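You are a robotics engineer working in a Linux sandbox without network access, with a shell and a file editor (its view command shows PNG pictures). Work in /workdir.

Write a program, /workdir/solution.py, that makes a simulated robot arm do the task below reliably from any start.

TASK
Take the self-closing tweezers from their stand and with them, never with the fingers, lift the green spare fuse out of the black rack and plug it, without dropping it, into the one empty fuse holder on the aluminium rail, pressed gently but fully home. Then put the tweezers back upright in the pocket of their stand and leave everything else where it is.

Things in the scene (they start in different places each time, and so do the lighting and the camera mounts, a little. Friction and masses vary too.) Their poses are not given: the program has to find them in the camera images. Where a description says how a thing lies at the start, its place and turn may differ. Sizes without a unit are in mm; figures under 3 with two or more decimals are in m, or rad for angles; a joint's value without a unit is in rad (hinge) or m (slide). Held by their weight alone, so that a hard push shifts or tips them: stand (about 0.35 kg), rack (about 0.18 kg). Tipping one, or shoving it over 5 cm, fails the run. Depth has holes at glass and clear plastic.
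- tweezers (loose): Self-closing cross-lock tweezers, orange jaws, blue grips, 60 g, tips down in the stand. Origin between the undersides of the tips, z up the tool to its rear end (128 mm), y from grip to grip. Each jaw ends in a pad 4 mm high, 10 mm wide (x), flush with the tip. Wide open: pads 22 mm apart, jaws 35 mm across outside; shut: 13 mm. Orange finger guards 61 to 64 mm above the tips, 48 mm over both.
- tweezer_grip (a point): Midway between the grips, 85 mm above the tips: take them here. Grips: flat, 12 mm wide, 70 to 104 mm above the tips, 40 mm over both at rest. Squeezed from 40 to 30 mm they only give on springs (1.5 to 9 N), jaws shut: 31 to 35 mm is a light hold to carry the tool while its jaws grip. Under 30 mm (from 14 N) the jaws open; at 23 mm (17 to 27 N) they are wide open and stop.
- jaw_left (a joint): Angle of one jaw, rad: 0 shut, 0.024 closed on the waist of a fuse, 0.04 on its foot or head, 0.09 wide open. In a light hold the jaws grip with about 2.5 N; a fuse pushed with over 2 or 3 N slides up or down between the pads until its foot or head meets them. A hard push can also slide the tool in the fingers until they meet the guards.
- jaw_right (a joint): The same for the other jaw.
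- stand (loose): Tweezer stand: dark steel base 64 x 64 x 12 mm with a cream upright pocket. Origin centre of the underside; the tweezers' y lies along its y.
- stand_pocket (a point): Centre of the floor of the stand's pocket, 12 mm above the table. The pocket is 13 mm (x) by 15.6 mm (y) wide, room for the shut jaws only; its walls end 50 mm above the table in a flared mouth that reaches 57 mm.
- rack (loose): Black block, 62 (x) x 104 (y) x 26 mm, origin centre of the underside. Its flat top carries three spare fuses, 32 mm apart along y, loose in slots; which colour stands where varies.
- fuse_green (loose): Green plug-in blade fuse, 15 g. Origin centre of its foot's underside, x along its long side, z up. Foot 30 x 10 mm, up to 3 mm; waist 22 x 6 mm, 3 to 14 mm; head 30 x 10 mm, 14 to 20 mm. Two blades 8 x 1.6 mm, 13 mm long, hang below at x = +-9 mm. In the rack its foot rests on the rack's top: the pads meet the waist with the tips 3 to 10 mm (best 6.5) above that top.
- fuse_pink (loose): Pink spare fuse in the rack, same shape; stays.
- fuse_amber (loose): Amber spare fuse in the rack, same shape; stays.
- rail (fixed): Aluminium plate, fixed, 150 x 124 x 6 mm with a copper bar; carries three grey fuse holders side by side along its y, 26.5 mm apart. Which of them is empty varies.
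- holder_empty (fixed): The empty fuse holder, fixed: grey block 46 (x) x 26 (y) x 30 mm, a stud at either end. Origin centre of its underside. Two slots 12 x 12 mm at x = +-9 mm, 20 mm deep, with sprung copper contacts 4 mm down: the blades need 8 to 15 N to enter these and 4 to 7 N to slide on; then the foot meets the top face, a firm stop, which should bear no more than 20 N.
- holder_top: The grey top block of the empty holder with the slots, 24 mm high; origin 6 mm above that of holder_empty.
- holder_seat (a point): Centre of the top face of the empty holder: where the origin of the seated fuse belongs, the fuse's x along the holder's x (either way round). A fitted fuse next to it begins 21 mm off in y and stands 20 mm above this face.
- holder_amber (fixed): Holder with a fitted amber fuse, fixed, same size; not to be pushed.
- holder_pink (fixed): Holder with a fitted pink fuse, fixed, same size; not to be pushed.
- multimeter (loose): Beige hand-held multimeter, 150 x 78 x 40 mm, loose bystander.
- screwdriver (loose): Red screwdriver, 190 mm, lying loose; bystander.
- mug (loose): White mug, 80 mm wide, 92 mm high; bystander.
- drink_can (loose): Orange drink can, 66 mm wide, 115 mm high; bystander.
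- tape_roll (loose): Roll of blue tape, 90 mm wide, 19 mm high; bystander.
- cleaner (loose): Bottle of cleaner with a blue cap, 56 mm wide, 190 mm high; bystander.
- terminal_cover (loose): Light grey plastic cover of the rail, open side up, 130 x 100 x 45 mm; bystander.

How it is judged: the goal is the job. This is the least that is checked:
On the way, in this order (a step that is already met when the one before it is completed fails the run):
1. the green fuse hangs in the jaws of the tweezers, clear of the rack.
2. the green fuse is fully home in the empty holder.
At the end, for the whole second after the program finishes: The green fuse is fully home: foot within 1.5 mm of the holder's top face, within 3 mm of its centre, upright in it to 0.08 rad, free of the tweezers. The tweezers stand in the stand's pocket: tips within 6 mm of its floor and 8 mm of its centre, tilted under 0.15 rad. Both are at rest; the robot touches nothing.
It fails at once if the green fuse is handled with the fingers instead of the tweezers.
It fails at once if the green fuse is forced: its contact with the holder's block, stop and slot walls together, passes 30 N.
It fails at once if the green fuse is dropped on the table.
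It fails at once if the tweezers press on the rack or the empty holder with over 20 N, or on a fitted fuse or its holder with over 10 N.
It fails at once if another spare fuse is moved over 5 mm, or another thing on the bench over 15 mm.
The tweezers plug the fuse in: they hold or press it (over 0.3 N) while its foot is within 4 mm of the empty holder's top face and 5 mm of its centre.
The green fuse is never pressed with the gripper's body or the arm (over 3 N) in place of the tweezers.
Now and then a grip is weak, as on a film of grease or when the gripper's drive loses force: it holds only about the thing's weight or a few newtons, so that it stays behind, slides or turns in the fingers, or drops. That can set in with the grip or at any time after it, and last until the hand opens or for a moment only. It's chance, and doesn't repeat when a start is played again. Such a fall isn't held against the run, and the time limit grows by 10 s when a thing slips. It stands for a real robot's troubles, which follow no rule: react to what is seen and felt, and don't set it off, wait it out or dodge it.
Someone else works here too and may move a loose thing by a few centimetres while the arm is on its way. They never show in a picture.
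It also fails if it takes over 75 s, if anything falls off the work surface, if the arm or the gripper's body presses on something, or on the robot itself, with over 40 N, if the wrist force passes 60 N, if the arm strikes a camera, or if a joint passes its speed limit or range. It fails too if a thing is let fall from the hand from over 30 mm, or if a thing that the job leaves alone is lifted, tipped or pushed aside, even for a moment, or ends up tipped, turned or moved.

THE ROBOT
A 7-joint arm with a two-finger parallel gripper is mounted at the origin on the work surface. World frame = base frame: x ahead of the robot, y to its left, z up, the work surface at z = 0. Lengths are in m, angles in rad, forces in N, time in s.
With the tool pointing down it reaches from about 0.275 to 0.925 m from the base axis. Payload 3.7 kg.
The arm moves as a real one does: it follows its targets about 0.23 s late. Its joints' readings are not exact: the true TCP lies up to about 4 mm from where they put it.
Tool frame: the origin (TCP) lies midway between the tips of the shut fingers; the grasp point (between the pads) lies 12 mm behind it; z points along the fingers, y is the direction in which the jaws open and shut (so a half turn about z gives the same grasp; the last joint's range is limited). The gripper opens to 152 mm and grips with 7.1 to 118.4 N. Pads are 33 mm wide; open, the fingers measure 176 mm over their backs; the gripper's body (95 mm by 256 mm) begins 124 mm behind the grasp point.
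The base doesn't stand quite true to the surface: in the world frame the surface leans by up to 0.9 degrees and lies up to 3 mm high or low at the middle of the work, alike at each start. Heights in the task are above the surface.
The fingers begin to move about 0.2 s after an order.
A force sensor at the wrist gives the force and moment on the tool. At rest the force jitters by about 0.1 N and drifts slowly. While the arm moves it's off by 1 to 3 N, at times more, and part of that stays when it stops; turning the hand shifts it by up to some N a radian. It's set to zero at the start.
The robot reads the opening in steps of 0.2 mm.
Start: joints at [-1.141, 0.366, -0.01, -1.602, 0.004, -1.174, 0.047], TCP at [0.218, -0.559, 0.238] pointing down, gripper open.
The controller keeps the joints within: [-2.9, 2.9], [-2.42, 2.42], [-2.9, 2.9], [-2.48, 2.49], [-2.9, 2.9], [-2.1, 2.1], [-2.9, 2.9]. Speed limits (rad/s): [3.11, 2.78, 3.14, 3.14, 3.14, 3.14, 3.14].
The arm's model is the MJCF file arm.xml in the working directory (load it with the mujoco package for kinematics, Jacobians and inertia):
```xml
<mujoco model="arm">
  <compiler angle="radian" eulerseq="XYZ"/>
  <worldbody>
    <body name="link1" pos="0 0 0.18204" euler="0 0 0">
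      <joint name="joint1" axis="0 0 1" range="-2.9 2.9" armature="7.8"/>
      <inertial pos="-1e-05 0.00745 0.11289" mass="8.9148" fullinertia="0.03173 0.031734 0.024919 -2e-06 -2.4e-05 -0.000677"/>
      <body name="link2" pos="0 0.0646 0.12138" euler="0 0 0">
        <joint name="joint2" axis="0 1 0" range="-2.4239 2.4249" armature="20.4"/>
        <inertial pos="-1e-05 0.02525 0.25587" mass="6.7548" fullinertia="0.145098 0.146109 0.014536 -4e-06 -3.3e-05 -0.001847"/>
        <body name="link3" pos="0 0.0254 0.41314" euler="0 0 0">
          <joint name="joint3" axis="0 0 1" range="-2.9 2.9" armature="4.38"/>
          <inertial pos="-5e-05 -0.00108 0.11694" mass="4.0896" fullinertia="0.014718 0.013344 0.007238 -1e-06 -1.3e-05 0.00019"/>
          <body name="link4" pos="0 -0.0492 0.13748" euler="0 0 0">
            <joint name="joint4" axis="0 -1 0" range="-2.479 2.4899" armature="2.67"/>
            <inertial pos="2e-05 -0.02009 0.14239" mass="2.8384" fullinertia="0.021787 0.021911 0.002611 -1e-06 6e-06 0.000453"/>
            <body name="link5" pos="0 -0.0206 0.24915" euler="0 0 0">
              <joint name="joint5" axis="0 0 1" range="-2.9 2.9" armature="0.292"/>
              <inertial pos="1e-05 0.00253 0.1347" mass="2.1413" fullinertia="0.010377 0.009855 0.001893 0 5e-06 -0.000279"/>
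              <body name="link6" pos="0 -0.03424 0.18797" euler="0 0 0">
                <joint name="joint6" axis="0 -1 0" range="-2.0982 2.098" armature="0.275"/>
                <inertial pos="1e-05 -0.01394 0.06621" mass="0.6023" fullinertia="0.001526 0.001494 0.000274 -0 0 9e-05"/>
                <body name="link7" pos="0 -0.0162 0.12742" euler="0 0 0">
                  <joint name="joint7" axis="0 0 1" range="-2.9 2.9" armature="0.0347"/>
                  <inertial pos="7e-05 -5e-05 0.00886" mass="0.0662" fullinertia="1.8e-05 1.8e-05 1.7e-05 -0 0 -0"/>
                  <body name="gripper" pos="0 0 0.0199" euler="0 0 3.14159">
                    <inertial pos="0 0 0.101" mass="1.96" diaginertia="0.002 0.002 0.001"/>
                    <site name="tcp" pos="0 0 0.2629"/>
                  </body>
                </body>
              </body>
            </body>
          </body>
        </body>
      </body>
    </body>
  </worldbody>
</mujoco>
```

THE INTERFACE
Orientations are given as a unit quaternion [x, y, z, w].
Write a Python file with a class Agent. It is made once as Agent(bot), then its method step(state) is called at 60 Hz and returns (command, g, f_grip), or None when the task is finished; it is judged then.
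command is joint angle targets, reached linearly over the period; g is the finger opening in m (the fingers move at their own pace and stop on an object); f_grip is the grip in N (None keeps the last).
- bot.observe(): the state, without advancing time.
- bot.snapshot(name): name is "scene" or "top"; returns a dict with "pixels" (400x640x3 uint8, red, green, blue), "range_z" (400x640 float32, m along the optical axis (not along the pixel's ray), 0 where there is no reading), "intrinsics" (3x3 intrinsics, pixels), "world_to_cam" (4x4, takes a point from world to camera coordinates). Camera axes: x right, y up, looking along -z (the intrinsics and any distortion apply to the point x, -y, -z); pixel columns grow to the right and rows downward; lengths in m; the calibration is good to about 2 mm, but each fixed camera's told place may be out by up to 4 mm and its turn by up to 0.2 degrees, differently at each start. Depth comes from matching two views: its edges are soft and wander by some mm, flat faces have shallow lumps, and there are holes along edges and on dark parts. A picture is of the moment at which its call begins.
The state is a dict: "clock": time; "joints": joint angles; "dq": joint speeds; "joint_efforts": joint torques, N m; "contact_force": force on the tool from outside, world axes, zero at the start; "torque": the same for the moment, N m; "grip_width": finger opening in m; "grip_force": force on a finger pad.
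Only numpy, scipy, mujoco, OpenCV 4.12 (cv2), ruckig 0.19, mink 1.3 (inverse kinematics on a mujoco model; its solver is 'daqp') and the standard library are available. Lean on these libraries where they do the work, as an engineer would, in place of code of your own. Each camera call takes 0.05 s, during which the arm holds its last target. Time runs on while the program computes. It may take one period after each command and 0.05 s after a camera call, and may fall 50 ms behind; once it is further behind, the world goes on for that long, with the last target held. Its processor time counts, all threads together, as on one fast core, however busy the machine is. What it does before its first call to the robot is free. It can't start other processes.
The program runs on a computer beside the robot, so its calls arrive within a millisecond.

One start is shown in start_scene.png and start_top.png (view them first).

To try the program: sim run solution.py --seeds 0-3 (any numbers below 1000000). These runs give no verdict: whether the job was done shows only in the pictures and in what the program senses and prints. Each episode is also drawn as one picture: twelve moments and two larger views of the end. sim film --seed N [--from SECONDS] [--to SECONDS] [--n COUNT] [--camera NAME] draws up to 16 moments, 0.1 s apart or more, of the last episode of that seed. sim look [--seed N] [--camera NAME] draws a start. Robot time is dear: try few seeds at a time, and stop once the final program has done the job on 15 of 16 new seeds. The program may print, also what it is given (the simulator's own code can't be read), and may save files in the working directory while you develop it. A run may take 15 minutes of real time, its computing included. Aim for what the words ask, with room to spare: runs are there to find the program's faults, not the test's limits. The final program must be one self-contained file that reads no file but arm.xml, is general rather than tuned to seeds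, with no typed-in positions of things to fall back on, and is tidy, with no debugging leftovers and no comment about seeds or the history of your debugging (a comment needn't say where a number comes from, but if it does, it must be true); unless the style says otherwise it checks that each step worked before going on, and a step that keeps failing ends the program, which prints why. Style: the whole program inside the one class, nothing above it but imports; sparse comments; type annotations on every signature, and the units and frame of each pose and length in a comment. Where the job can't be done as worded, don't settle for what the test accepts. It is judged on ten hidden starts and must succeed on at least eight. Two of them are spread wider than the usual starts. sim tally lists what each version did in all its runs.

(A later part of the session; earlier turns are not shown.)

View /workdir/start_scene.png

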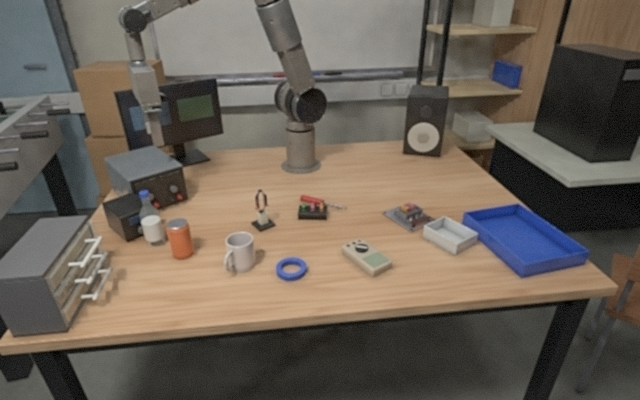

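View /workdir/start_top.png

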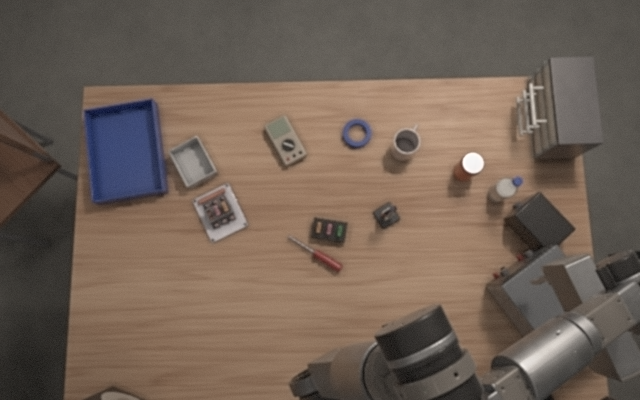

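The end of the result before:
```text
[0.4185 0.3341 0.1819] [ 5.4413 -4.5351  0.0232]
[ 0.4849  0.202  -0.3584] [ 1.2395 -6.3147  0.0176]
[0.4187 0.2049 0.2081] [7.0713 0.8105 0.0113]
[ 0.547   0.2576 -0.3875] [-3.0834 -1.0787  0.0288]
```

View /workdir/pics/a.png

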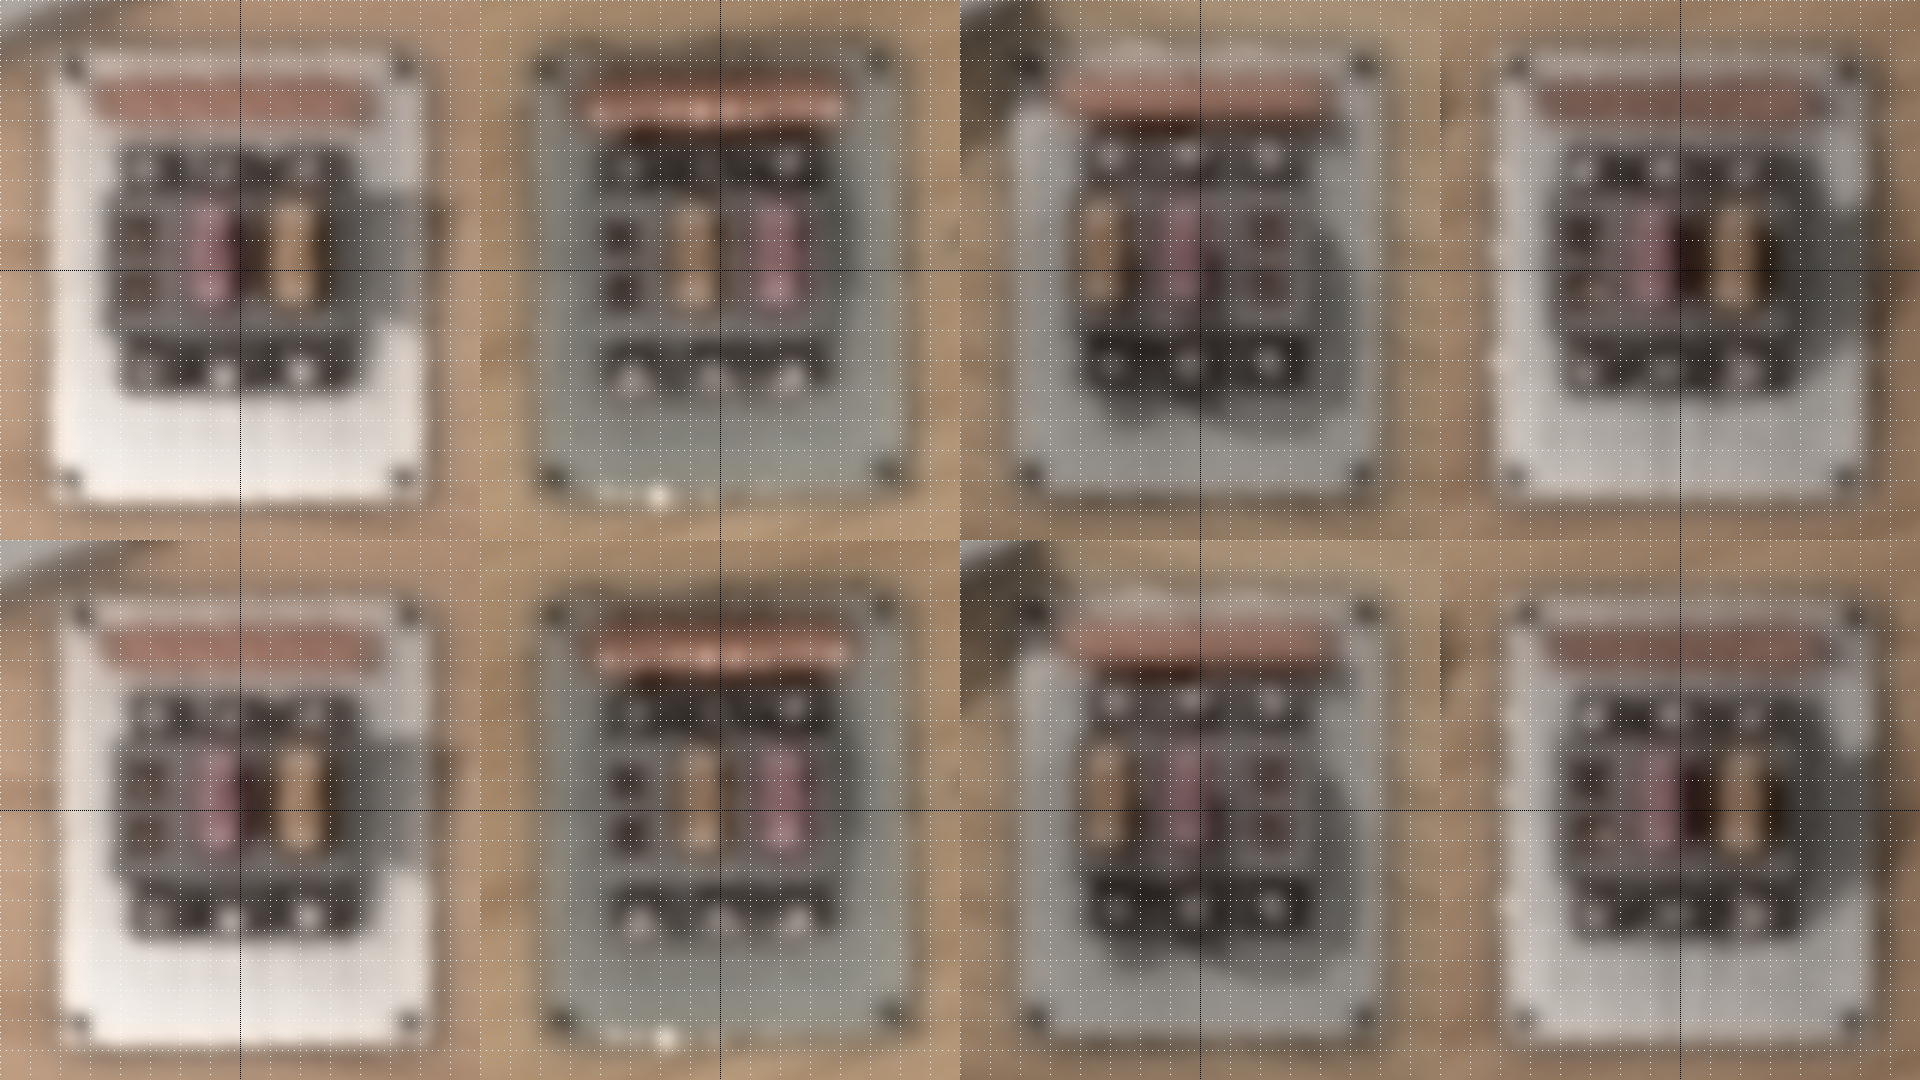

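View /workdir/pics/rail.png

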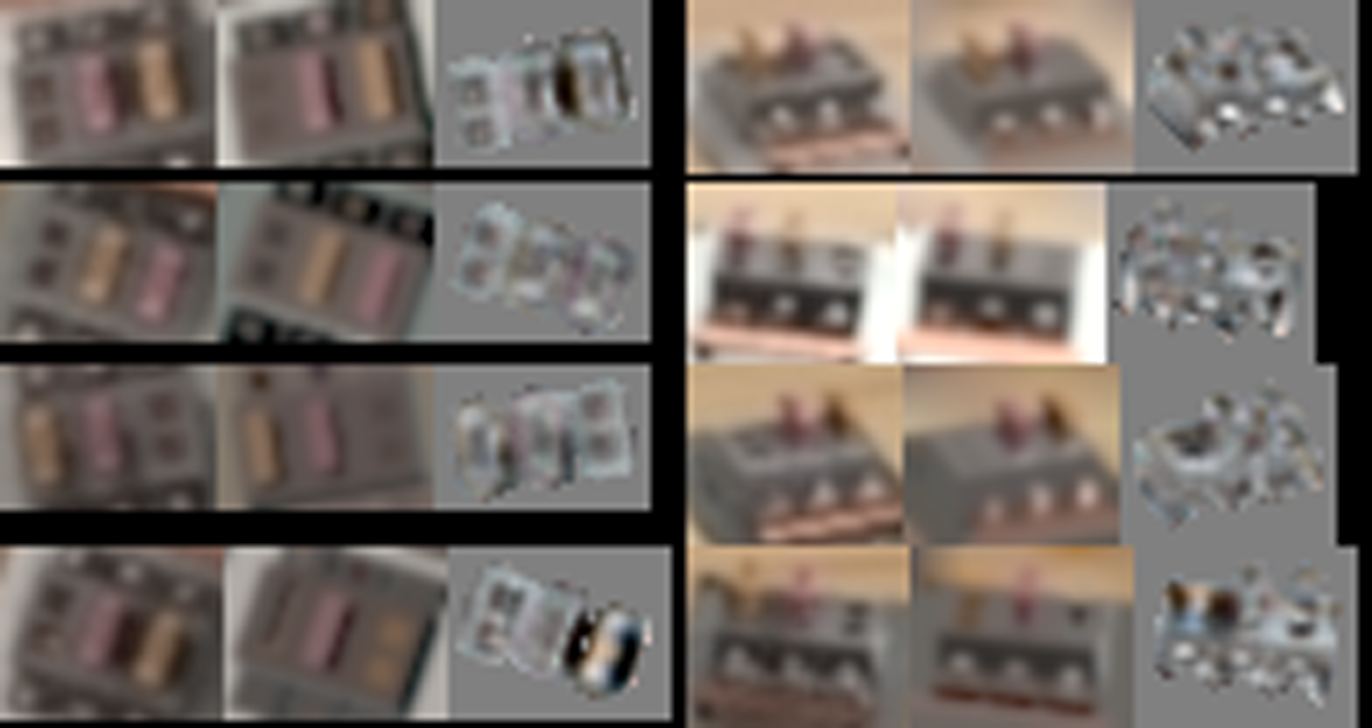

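```bash
cd /workdir; cat > dev/cap.py <<'E'
import numpy as np, pickle, time
class Agent:
    def __init__(s, bot):
        d={'st':bot.observe()}
        for n in ('top','scene'):
            d[n]=[bot.snapshot(n) for _ in range(4)]
        pickle.dump(d,open(f'data/cap_{time.time():.3f}.pkl','wb'))
    def step(s,state): return None
E
sim run dev/cap.py --seeds 4-11 | grep -c ran; python - <<'E'
import numpy as np, pickle, glob, cv2
r=[];r2=[]
for f in sorted(glob.glob('data/cap_*'))[4:]:
    d=pickle.load(open(f,'rb'))
    r.append(cv2.resize(d['top'][0]['pixels'][130:290,160:480],None,fx=1.5,fy=1.5));r.append(cv2.resize(d['scene'][0]['pixels'][160:280,200:440],None,fx=2,fy=2))
cv2.imwrite('pics/a.png',np.vstack([np.hstack(r[i:i+4]) for i in range(0,16,4)])[...,::-1])
E
```

View /workdir/pics/a.png

```text
8
```

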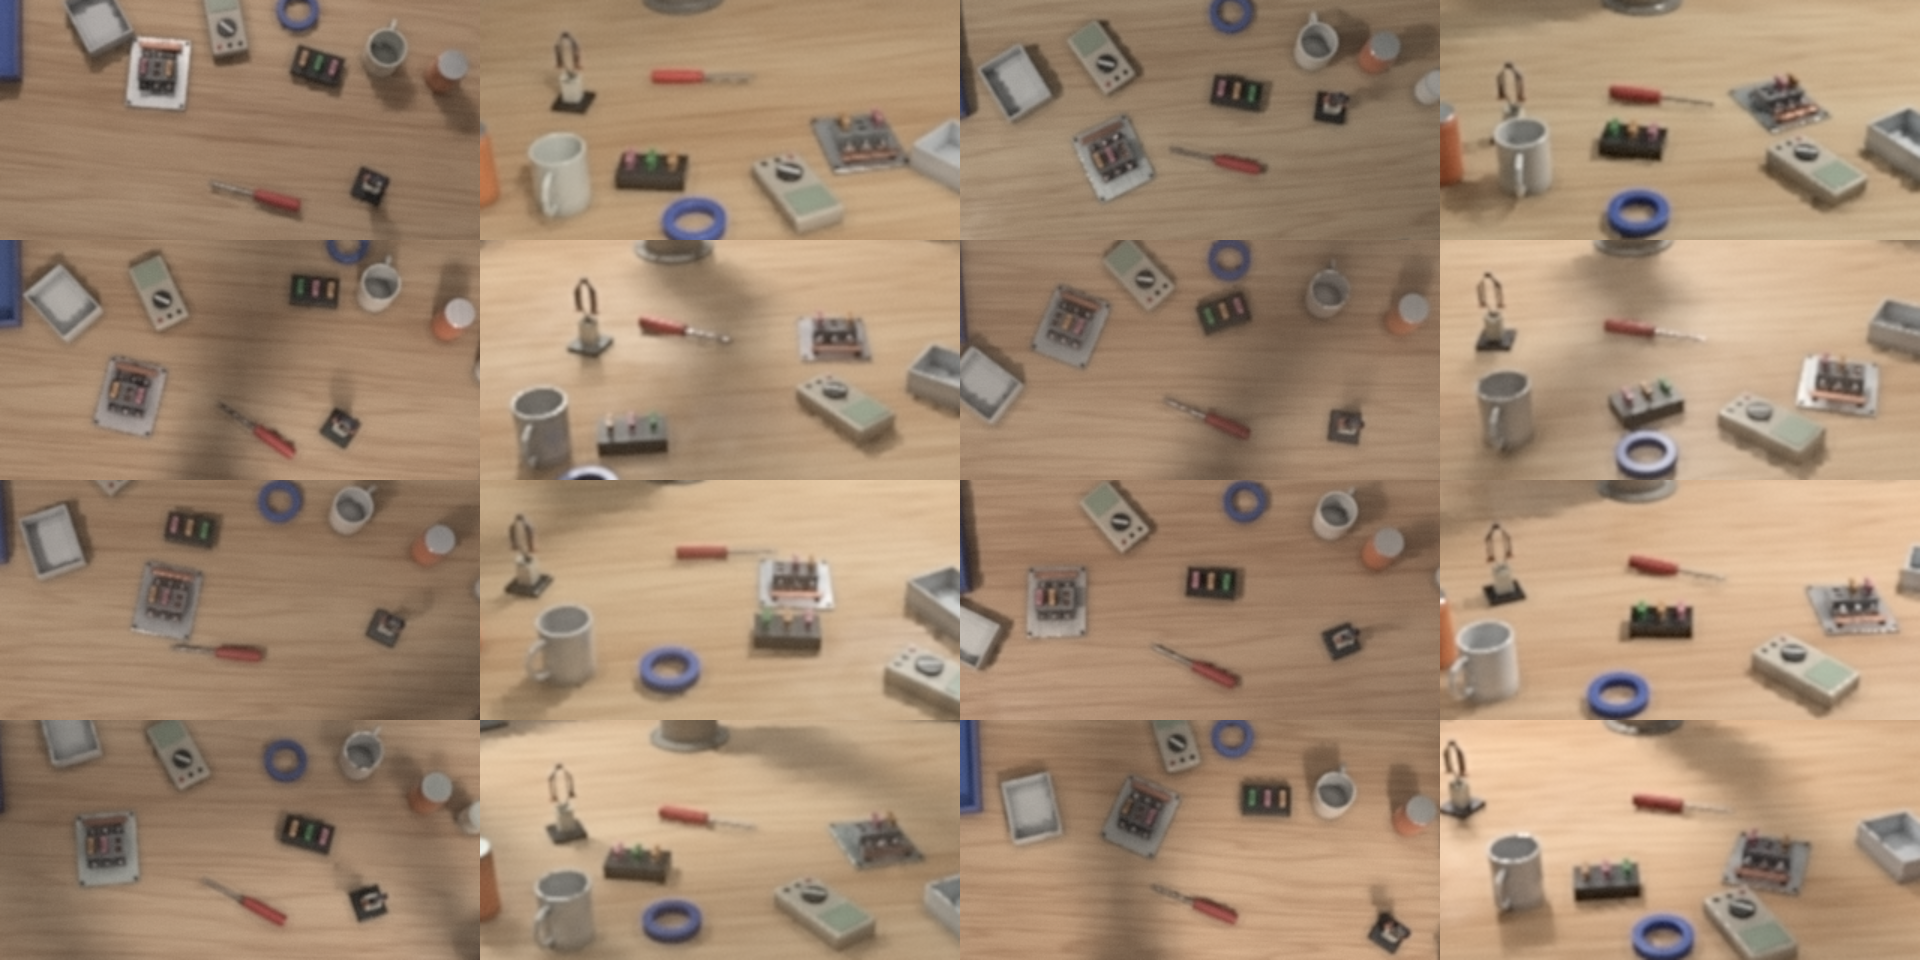

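```bash
cd /workdir; python - <<'E'
s=open('dev/vis.py').read()
a=s.index("    def _ycc");b=s.index("    def detect")
s=s[:a]+'''    SIG=.9;HP=2.5;AL=.85;CH=1.5;RID=.003;ROB=4
    def _light(s,rgb):
        return (255*(rgb/255)**s.GAMMA).astype(np.float32)@(np.array([[.3,.59,.11],[.5,-.42,-.08],[-.17,-.33,.5]],np.float32).T*np.float32([1,s.CH,s.CH]))
    def fit(s,v,build,x0,steps,back=None,blurs=(2,1,0,0,0),focus='',margin=3,dbg=None,freeze=False):
        x=np.array(x0,float);parts=build(x);names=sorted({p[0] for p in parts});L=1+3*len(names)
        cor=s._corners([p for p in parts if p[0].startswith(focus)]).reshape(-1,3);uv=s._project(v,cor)
        lo=np.clip(uv.min(0).astype(int)-margin-3,0,[632,392]);hi=np.clip(uv.max(0).astype(int)+margin+5,lo+8,[640,400])
        W,H=hi-lo;roi=np.s_[lo[1]:hi[1],lo[0]:hi[0]]
        r,c=np.indices((3*H,3*W));u=(c+(r%3+.5)/3)/3-.5+lo[0];w=(r+(2.5-c%3)/3)/3-.5+lo[1]
        rays=np.tensordot(v['T'][:3,:3]@np.linalg.inv(v['K']),np.stack([u,w,np.ones_like(u)]),1).astype(np.float32)
        pix=(r//3*W+c//3)*L
        img=s._light(v['rgb'][roi])
        front=((cor-v['T'][:3,3])@v['T'][:3,2]).min()-.04
        hidden=cv2.dilate(((v['depth'][roi]>0)&(v['depth'][roi]<front)).astype(np.uint8),np.ones((5,5)))>0
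        own=np.r_[False,np.repeat([n.startswith(focus) for n in names],3)]
        def gauss(a,sig):return cv2.GaussianBlur(a,(0,0),sig,borderType=cv2.BORDER_REPLICATE).reshape(a.shape) if sig else a
        def cover(x):
            lab,zb=s._render(v,build(x),names,lo,rays)
            return (np.bincount((pix+lab).ravel(),minlength=H*W*L).reshape(H,W,L)/9).astype(np.float32)
        C=cover(x)
        if back is None:
            free=(C[...,:1]>.99)*~hidden[...,None].repeat(1,2)*np.float32(1);free=cv2.erode(free,np.ones((3,3)))[...,None]+1e-6
            ref=gauss(img*free,4)/gauss(free,4)
        else:
            ref=s._light(back['rgb'][roi])
            free=cv2.erode((C[...,0]>.99).astype(np.float32),np.ones((3,3)))[...,None]+1e-6
            ref=ref*(gauss(img[...,:1]*free,3)+1e-6)/(gauss(ref[...,:1]*free,3)+1e-6)
        wt=np.ones(H*W,np.float32);mean=np.median(img,(0,1))
        for extra in blurs:
            def band(a):
                a=gauss(a,extra);return (a-s.AL*gauss(a,s.HP+extra)).reshape(H*W,-1)
            C=cover(x);used=C.any((0,1));used[0]=True
            near=cv2.dilate((C[...,own].sum(-1)>.2).astype(np.uint8),cv2.getStructuringElement(cv2.MORPH_ELLIPSE,(2*(margin+extra)-1,)*2))
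            near=(near*~hidden).ravel();w=(wt*near)[:,None]
            Cb=gauss(np.ascontiguousarray(C[...,used]),s.SIG)
            A=band(np.ascontiguousarray(Cb[...,1:]));y=band(img-mean-Cb[...,:1]*(ref-mean))
            S=np.linalg.solve(((A*w).T@A).astype(float)+s.RID*np.eye(A.shape[1]),(A*w).T).astype(np.float32)
            col=S@y;e=y-A@col
            J=[]
            for d in np.diag(steps):
                D=(cover(x+d)-cover(x-d))[...,used]/2
                j=band(gauss(D[...,1:]@col,s.SIG)+gauss(D[...,:1].copy(),s.SIG)*(ref-mean));J.append(((j-A@(S@j))*np.sqrt(w)).ravel())
            J=np.array(J);Hs=(J@J.T).astype(float);g=J@(e*np.sqrt(w)).ravel()
            e2=(e**2).sum(1);wt=1/(1+e2/(s.ROB*np.median(e2[near>0])+4))
            if not freeze:x+=np.clip(np.linalg.solve(Hs+np.eye(len(x))*5,g),-3,3)*steps
        if dbg is not None:
            M=np.linalg.inv(np.array([[.3,.59,.11],[.5,-.42,-.08],[-.17,-.33,.5]])*np.array([1,s.CH,s.CH])[:,None])
            P=255*(np.clip((mean+Cb[...,:1]*(ref-mean)+Cb[...,1:]@col)@M.T,0,255)/255)**(1/s.GAMMA)
            dbg.append(np.clip(np.hstack([v['rgb'][roi],P,128+6*((e*near[:,None])@M.T).reshape(H,W,3)]),0,255).astype(np.uint8))
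        s.last=(Hs,g);y0=band(img-ref)
        return x,float((e2*near).sum()/((y0**2).sum(1)*near).sum()),Hs
'''+s[b:]
s=s.replace("px=-4.","px=0.").replace("tx=40.,tw=24.,th=14.,sx=31.,sw=7.,sh=24.,bx=52.,bw=12.,bl=96.,bz=16.,scx=67.,scy=54.","tx=41.,tw=26.,th=13.,sx=34.,sw=7.,sh=24.,bx=55.,bw=14.,bl=96.,bz=18.,scx=68.,scy=55.")
open('dev/vis.py','w').write(s)
E
cat > dev/t1.py <<'E'
import sys,glob,pickle,time;sys.path.insert(0,'dev')
from vis import *
np.set_printoptions(precision=4,suppress=True,linewidth=200)
s=Vis();dbg={k:[] for k in('stand','rack','rail')};out=[]
for f in sorted(glob.glob('data/cap*')):
    d=pickle.load(open(f,'rb'));top,sc=s.view(d['top']),s.view(d['scene']);s.level([top,sc])
    for n,parts,dark in(('stand',s._stand()+s._placed(s._tweezers(),s._pose(0,0,.012,0)),('base',)),('rack',s._rack(),('rack',)),('rail',s._rail(1),())):
        t=time.time();x,a,b=s.detect(top,parts,dark);t1=time.time();em=0
        if n=='rail':
            T=s._pose(x[0],x[1],0,x[2]);sc_=[]
            for k in range(3):
                P=np.array([[i,26.5*(k-1)+j,55] for i in(-8,-4,0,4,8) for j in(-3,0,3)])/1e3@T[:3,:3].T+T[:3,3];u,v=np.round(s._project(top,P)).astype(int).T
                c=top['rgb'][v,u].mean(0);sc_.append(c[0]-c[1:].min())
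            em=int(np.argmin(sc_));print(np.round(sc_));parts=s._rail(em)
        B=lambda x:s._placed(parts,s._pose(x[0],x[1],0,x[2]))
        x1,e1,_=s.fit(top,B,x,[.001,.001,.02],blurs=(2,1,1,0,0,0),dbg=dbg[n]);x2,e2,_=s.fit(sc,B,x1,[.0015,.001,.03],blurs=(2,2,1,1,0,0,0),dbg=dbg[n])
        print(n,x,round(a,1),round(b,1),x1,round(e1,2),x2-x1,round(e2,2),round(t1-t,2),round(time.time()-t1,2))
        out.append((n,em,top,sc,x1,x2))
pickle.dump(out,open('data/fits.pkl','wb'))
for n in dbg:montage(dbg[n],f'pics/{n}.png',cols=4,k=2.5 if n=='rail' else 4)
E
OMP_NUM_THREADS=1 python dev/t1.py
```

View /workdir/pics/rail.png

```text
stand [ 0.486  -0.166  -0.5236] 13.4 16.5 [ 0.4803 -0.162  -0.5472] 0.18 [ 0.0031 -0.0006 -0.0582] 0.11 0.31 0.14
rack [ 0.63   -0.014  -0.5236] 6.0 15.9 [ 0.6263 -0.0142 -0.5023] 0.15 [ 0.0009 -0.0019 -0.0085] 0.11 0.3 0.11
[46. 31. 18.]
rail [0.422  0.334  0.2618] 4.2 8.7 [0.4192 0.3346 0.1924] 0.36 [ 0.0026 -0.004  -0.0002] 0.22 0.12 0.31
stand [ 0.478  -0.106   0.5236] 9.9 18.1 [ 0.477  -0.1034  0.5328] 0.11 [ 0.0025 -0.0058  0.0214] 0.14 0.3 0.14
rack [ 0.642  -0.018   0.1309] 5.3 14.1 [ 0.6417 -0.0171  0.0656] 0.19 [-0.0006 -0.0062 -0.0419] 0.11 0.3 0.12
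[32. 45. 13.]
rail [ 0.486   0.202  -0.3927] 3.8 8.2 [ 0.4864  0.2012 -0.3464] 0.39 [-0.0014 -0.0045  0.0016] 0.2 0.13 0.3
stand [ 0.466  -0.17    0.1309] 9.5 16.6 [ 0.4639 -0.1653  0.1015] 0.07 [-0.0007  0.      0.0016] 0.08 0.31 0.12
rack [0.542 0.042 0.   ] 6.5 13.9 [0.5441 0.0432 0.0096] 0.1 [-0.0002  0.0004 -0.0105] 0.14 0.29 0.1
[16. 26. 41.]
rail [0.422  0.206  0.2618] 4.0 7.8 [0.4186 0.2054 0.2075] 0.43 [ 0.0011  0.0016 -0.0045] 0.29 0.13 0.31
stand [ 0.47   -0.17   -0.1309] 12.9 16.5 [ 0.4638 -0.1648 -0.3061] 0.38 [-0.0081  0.0018 -0.2342] 0.09 0.31 0.14
rack [ 0.466   0.082  -0.3927] 6.9 12.5 [ 0.4664  0.0822 -0.3511] 0.05 [-0.0054 -0.0013  0.0003] 0.14 0.29 0.1
[42. 27. 14.]
rail [ 0.546   0.258  -0.3927] 3.5 8.0 [ 0.5456  0.2574 -0.3926] 0.38 [-0.0033 -0.0003 -0.0021] 0.11 0.12 0.31
stand [ 0.43   -0.242  -0.2618] 12.5 17.2 [ 0.4269 -0.2347 -0.3129] 0.08 [ 0.0029  0.0024 -0.0424] 0.12 0.29 0.14
rack [ 0.67   -0.11   -0.2618] 7.9 14.5 [ 0.6685 -0.1077 -0.213 ] 0.1 [ 0.0041  0.0012 -0.0102] 0.06 0.3 0.12
[41. 12. 26.]
rail [ 0.626   0.226  -0.1309] 3.7 7.6 [ 0.6249  0.2235 -0.0016] 0.32 [0.0032 0.0026 0.0112] 0.29 0.14 0.35
stand [ 0.546 -0.258  0.   ] 11.9 16.6 [ 0.5413 -0.2521 -0.2039] 0.11 [ 0.0025  0.0014 -0.2318] 0.16 0.29 0.14
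rack [ 0.59   -0.058  -0.2618] 5.5 14.7 [ 0.5885 -0.0558 -0.2692] 0.11 [ 0.0019 -0.0006  0.0172] 0.1 0.29 0.1
[16. 26. 38.]
rail [0.478  0.21   0.3927] 3.8 8.9 [0.4757 0.2112 0.3712] 0.44 [ 0.0048 -0.0003  0.0035] 0.21 0.12 0.34
stand [ 0.422  -0.186  -0.5236] 11.3 18.2 [ 0.4195 -0.1809 -0.4985] 0.08 [ 0.0027  0.0001 -0.092 ] 0.1 0.31 0.14
rack [ 0.71 -0.11  0.  ] 6.2 14.5 [ 0.7085 -0.1103 -0.02  ] 0.09 [ 0.0015  0.0009 -0.0019] 0.17 0.29 0.11
[33. 14. 47.]
rail [ 0.458   0.262  -0.2618] 3.4 8.0 [ 0.4558  0.2616 -0.1569] 0.4 [-0.0009 -0.0015  0.0117] 0.3 0.13 0.29
stand [ 0.418 -0.286  0.   ] 11.9 17.3 [ 0.4141 -0.2787 -0.1189] 0.12 [-0.0004 -0.0014 -0.0308] 0.13 0.3 0.13
rack [ 0.65   -0.03    0.3927] 6.7 15.0 [ 0.6489 -0.0279  0.3566] 0.14 [-0.0015 -0.0023 -0.0141] 0.19 0.28 0.13
[28. 38. 13.]
rail [ 0.622   0.294  -0.3927] 4.7 9.2 [ 0.6182  0.2909 -0.3592] 0.36 [-0.      0.0014  0.011 ] 0.34 0.13 0.31
stand [ 0.478  -0.298  -0.2618] 12.7 16.6 [ 0.4728 -0.2914 -0.3897] 0.11 [ 0.0026  0.0057 -0.0206] 0.15 0.3 0.15
rack [ 0.67    0.126  -0.1309] 6.8 13.3 [ 0.6696  0.124  -0.1505] 0.16 [ 0.0024  0.0052 -0.0583] 0.31 0.3 0.12
[16. 26. 36.]
rail [ 0.522   0.17   -0.2618] 4.5 7.7 [ 0.5226  0.1668 -0.1821] 0.37 [-0.0033  0.0056  0.0252] 0.23 0.14 0.33
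stand [ 0.458  -0.266   0.3927] 8.5 17.2 [ 0.4553 -0.2625  0.3515] 0.16 [-0.0032  0.0006 -0.0203] 0.15 0.31 0.16
rack [ 0.59    0.006  -0.1309] 5.8 15.6 [ 0.5883  0.0059 -0.1128] 0.07 [-0.0051 -0.0023 -0.025 ] 0.06 0.3 0.1
[16. 46. 34.]
rail [ 0.566   0.338  -0.1309] 6.0 7.7 [ 0.5653  0.3336 -0.023 ] 0.42 [-0.0049 -0.0026  0.011 ] 0.24 0.14 0.29
stand [ 0.422  -0.258   0.2618] 8.5 17.5 [ 0.4192 -0.2563  0.335 ] 0.11 [ 0.0093  0.004  -0.0117] 0.13 0.29 0.13
rack [ 0.562  -0.13   -0.2618] 6.7 13.1 [ 0.5581 -0.1298 -0.247 ] 0.09 [0.0082 0.0048 0.0135] 0.06 0.29 0.12
[10. 25. 34.]
rail [0.522  0.286  0.1309] 4.2 8.4 [0.5189 0.2841 0.1149] 0.37 [ 0.0076  0.0065 -0.0105] 0.24 0.14 0.32
stand [ 0.366  -0.366  -0.3927] 13.1 17.7 [ 0.3635 -0.3578 -0.5524] 0.1 [ 0.0082 -0.0001 -0.033 ] 0.14 0.3 0.15
rack [ 0.634 -0.098  0.   ] 7.1 12.4 [ 0.6322 -0.0955  0.0123] 0.11 [ 0.0076 -0.002   0.0246] 0.1 0.29 0.09
[22.  9. 27.]
rail [ 0.59    0.174  -0.3927] 3.3 8.1 [ 0.5872  0.1708 -0.3728] 0.37 [ 0.0083 -0.0043  0.0076] 0.24 0.12 0.31
```

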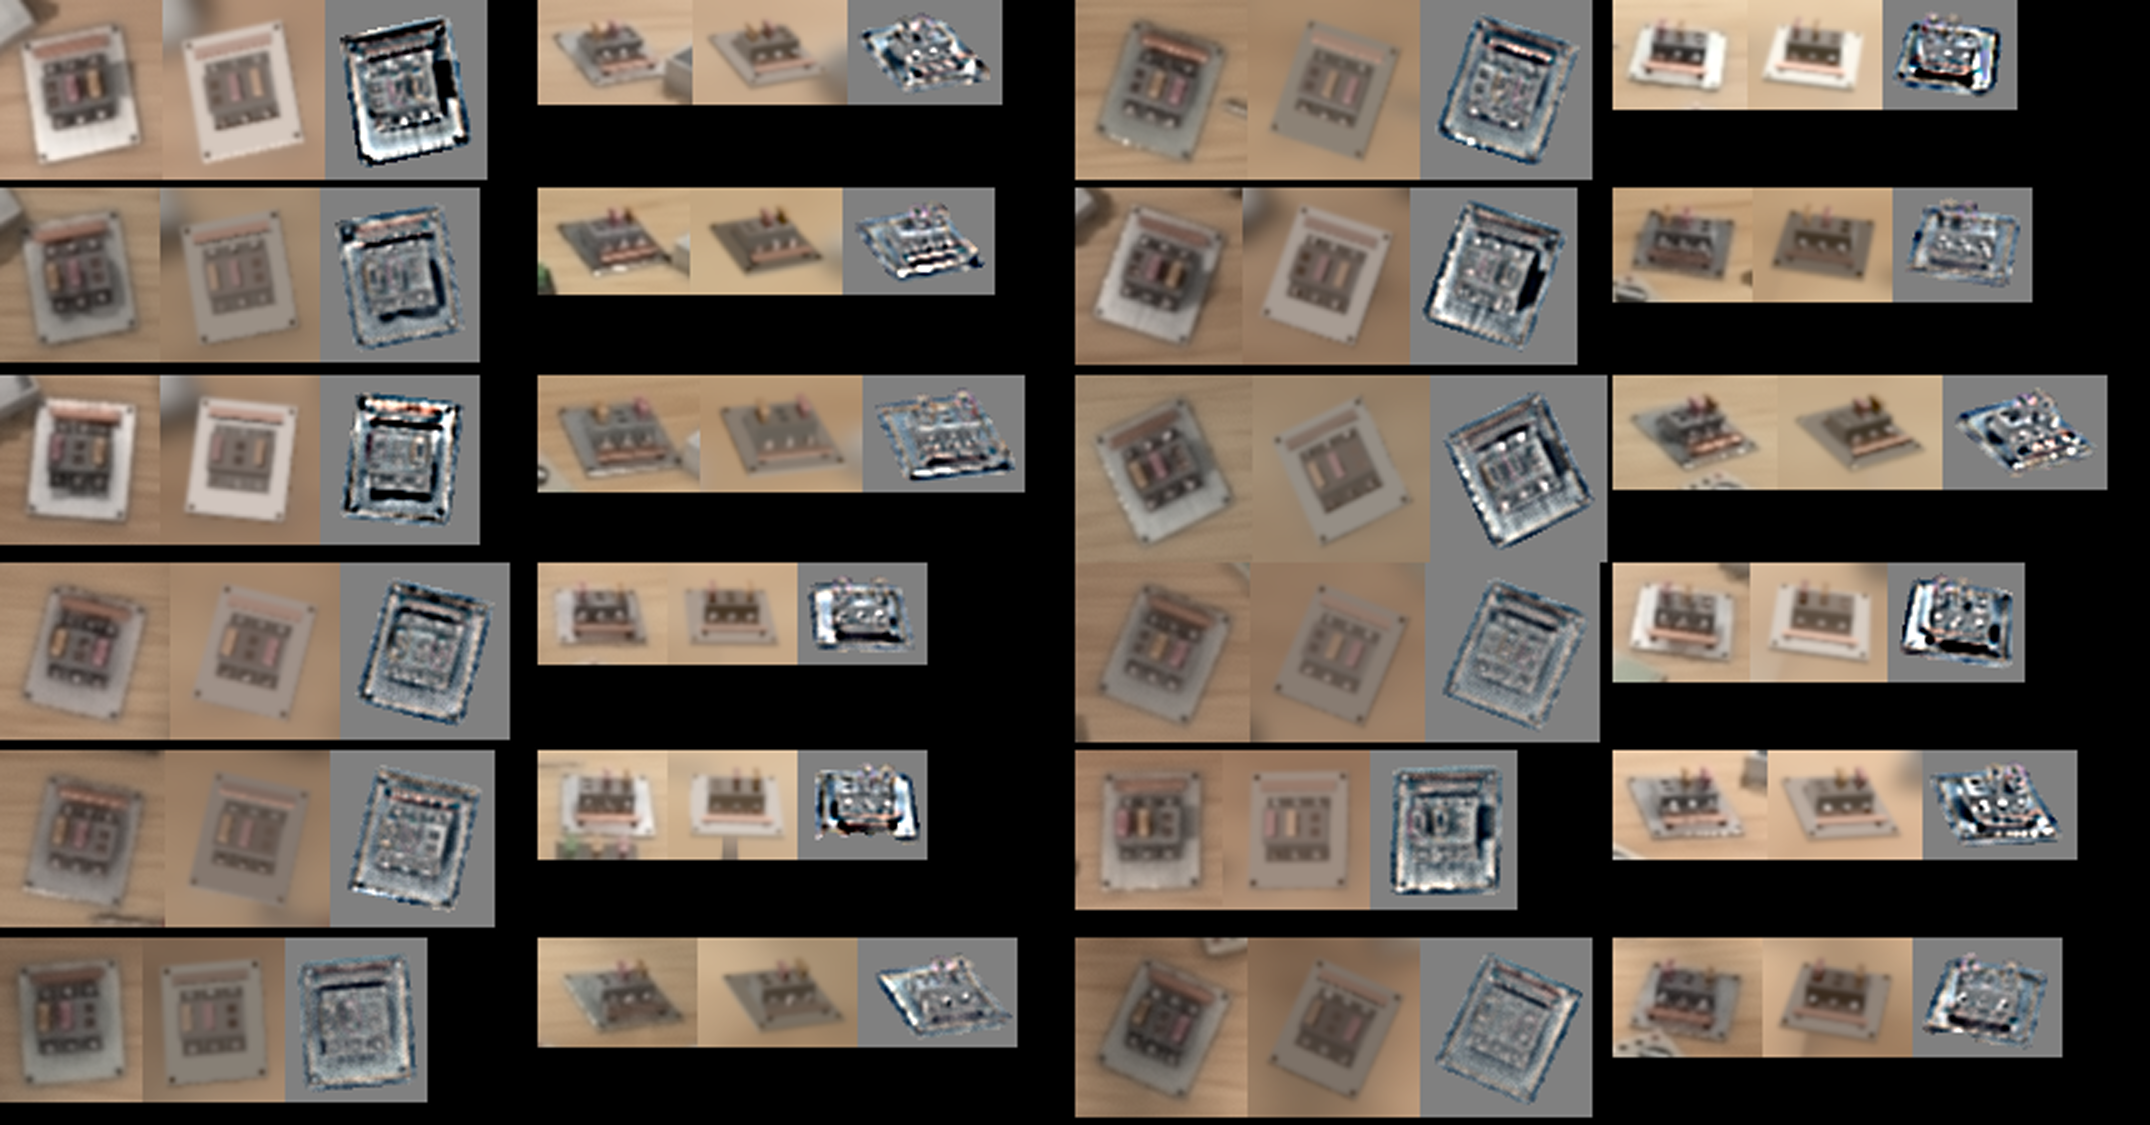

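```bash
cd /workdir; sed -i 's/x+=np.clip(np.linalg.solve(Hs+np.eye(len(x))\*5,g),-3,3)/x+=np.clip(1.4*np.linalg.solve(Hs+np.eye(len(x))*2,g),-4,4)/' dev/vis.py
sed -i "s/'px posty postw bt tx tw th sx sw sh bx bw bl bz scx scy'/'posty postw bt tx th sx sw sh bx bw bl bz scx scy'/; s/14 if keys/8 if keys/" dev/t3.py; time OMP_NUM_THREADS=1 python dev/t3.py
```

```text
rail 0.2588094634314378 {'posty': 34.7, 'postw': 8.5, 'bt': 5.9, 'tx': 44.2, 'th': 16.1, 'sx': 35.3, 'sw': 8.7, 'sh': 28.2, 'bx': 56.2, 'bw': 16.6, 'bl': 90.9, 'bz': 19.0, 'scx': 68.1, 'scy': 55.2}
[0.4163 0.3341 0.1831] [ 5.5107 -3.7336  0.0038]
[ 0.4865  0.2011 -0.341 ] [-1.559  -4.5074 -0.0005]
[0.4179 0.2048 0.2073] [ 4.5874  2.0211 -0.0118]
[ 0.5448  0.2574 -0.3913] [-2.6263 -0.5259 -0.0047]
[0.6246 0.2233 0.012 ] [ 1.6506  2.7647 -0.0081]
[0.4743 0.2118 0.364 ] [ 4.5242 -0.7754  0.0077]
[ 0.4541  0.2611 -0.1554] [ 1.8658 -2.0173  0.0156]
[ 0.6171  0.291  -0.3572] [1.1153 1.4512 0.0049]
[ 0.522   0.1657 -0.1756] [-3.748   6.9508  0.0109]
[ 0.5642  0.3327 -0.0158] [-4.203  -1.9667 -0.0032]
[0.5187 0.2841 0.1152] [ 7.1049  7.9849 -0.0137]
[ 0.5865  0.1692 -0.3684] [ 9.9039 -3.0257  0.0055]
stand 0.10404494560013215 {'pw': 23.6, 'pl': 27.2, 'ph': 56.0, 'gl': 16.5, 'gt': 7.1, 'gw': 14.4, 'armw': 6.7}
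[ 0.4797 -0.1615 -0.5615] [ 3.368  -1.2517 -0.0015]
[ 0.477  -0.1035  0.5406] [ 0.4803 -6.4363 -0.0169]
[ 0.4638 -0.1653  0.1039] [-0.6128 -0.1456  0.0079]
[ 0.4605 -0.1626 -0.4876] [-5.5265 -0.2832 -0.0456]
[ 0.4267 -0.2343 -0.3137] [ 3.5826  2.1577 -0.0352]
[ 0.5407 -0.2513 -0.2533] [ 2.475   0.4335 -0.1427]
[ 0.4195 -0.1809 -0.5063] [ 3.333   0.1118 -0.0377]
[ 0.4136 -0.2775 -0.1369] [-1.0231 -2.9945  0.0068]
[ 0.4721 -0.2908 -0.4276] [2.7848 5.3488 0.0025]
[ 0.4543 -0.2611  0.3408] [-5.8021 -1.8789 -0.0211]
[ 0.4193 -0.2564  0.3442] [11.7649  4.7545 -0.0227]
[ 0.3636 -0.3571 -0.5538] [ 8.811  -1.8845 -0.0918]
rack 0.12272866675630212 {}
[ 0.6257 -0.014  -0.5054] [ 1.6343 -2.3282 -0.015 ]
[ 0.6414 -0.0165  0.0549] [-0.294  -6.6016 -0.0302]
[0.5442 0.0432 0.0114] [-0.2578  0.4364 -0.0139]
[ 0.4664  0.0822 -0.348 ] [-5.2711 -1.2488 -0.0064]
[ 0.6685 -0.1077 -0.2135] [ 4.0154  1.2553 -0.0056]
[ 0.5886 -0.0558 -0.2695] [ 2.1717 -0.421   0.0199]
[ 0.7079 -0.1102 -0.0202] [2.1665 0.4393 0.0075]
[ 0.6484 -0.0277  0.3599] [-1.2121 -2.4375 -0.0106]
[ 0.6696  0.1239 -0.1554] [ 2.8029  5.6802 -0.0501]
[ 0.5884  0.0058 -0.1101] [-5.2299 -2.0924 -0.0205]
[ 0.5579 -0.1298 -0.2448] [8.5371 5.0124 0.0088]
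[ 0.6319 -0.0949  0.0146] [ 8.1085 -2.6549  0.0195]

real	1m23.588s
user	1m17.795s
sys	0m4.691s
```

```bash
cd /workdir; cat > dev/t5.py <<'E'
import sys;sys.path.insert(0,'dev')
from t3 import *
import mujoco
s.G.update(gl=14,gt=4,gw=14)
m=mujoco.MjModel.from_xml_path('arm.xml');d=mujoco.MjData(m)
log,pics=pickle.load(open('data/exp1b.pkl','rb'))
c=pickle.load(open(sorted(glob.glob('data/cap*'))[0],'rb'));top,sc=s.view(c['top']),s.view(c['scene']);Bn=s.level([top,sc])
items=[]
for n,tool,gap in(('hover',0,0),('lifted',1,0),('show0',1,0),('show0open',1,22)):
    p=pics[n];v=s.view(p['scene']);v['T']=sc['T'];d.qpos[:]=p['q'];mujoco.mj_kinematics(m,d)
    T=np.eye(4);T[:3,:3]=d.site_xmat[0].reshape(3,3)@np.diag([1,-1,-1]);T[:3,3]=d.site_xpos[0];T=Bn@T;w=p['w']*1e3
    def B(x,T=T,w=w,tool=tool,gap=gap):
        U=T.copy();U[:3,3]+=sc['T'][:3,:2]@x[:2]
        return s._placed(s._fingers(w)+(s._placed(s._tweezers(w,gap),s._pose(x[2],0,-.064,0)) if tool else []),U)
    items.append(dict(v=v,B=B,x=np.zeros(3),st=[.001,.001,.002],kw=dict(back=sc,focus=('tip','shin','jaw','arm','guard'))))
    I=items[-1];I['x'],c,_=s.fit(v,B,I['x'],I['st'],blurs=(3,2,2,1,1,0,0),**I['kw']);print(n,I['x'],c)
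calib(items,'fw ft fk fz fo fo2 jz jt ay armw gl gw'.split(),'tool',8)
for I in items:print(I['x'])
E
OMP_NUM_THREADS=1 python dev/t5.py; python -c "
import cv2;a=cv2.imread('pics/tool.png');cv2.imwrite('pics/tool.png',cv2.resize(a,None,fx=.7,fy=.7))"
```

View /workdir/pics/tool.png

```text
hover [ 0.0029 -0.0031  0.    ] 0.14514699578285217
lifted [ 0.0012 -0.0028  0.0081] 0.1869989037513733
show0 [ 0.0016 -0.0027 -0.0051] 0.3424895107746124
show0open [ 0.0016 -0.002  -0.0027] 0.33747178316116333
tool 0.13698160275816917 {'fw': 31.2, 'ft': 11.3, 'fk': 44.0, 'fz': 81.0, 'fo': 8.8, 'fo2': 3.2, 'jz': 31.1, 'jt': 4.4, 'ay': 12.8, 'armw': 8.5, 'gl': 13.5, 'gw': 16.4}
[ 0.0025 -0.0015  0.    ]
[ 0.0025 -0.0015  0.0107]
[0.0015 0.     0.0008]
[0.0012 0.     0.0048]
```

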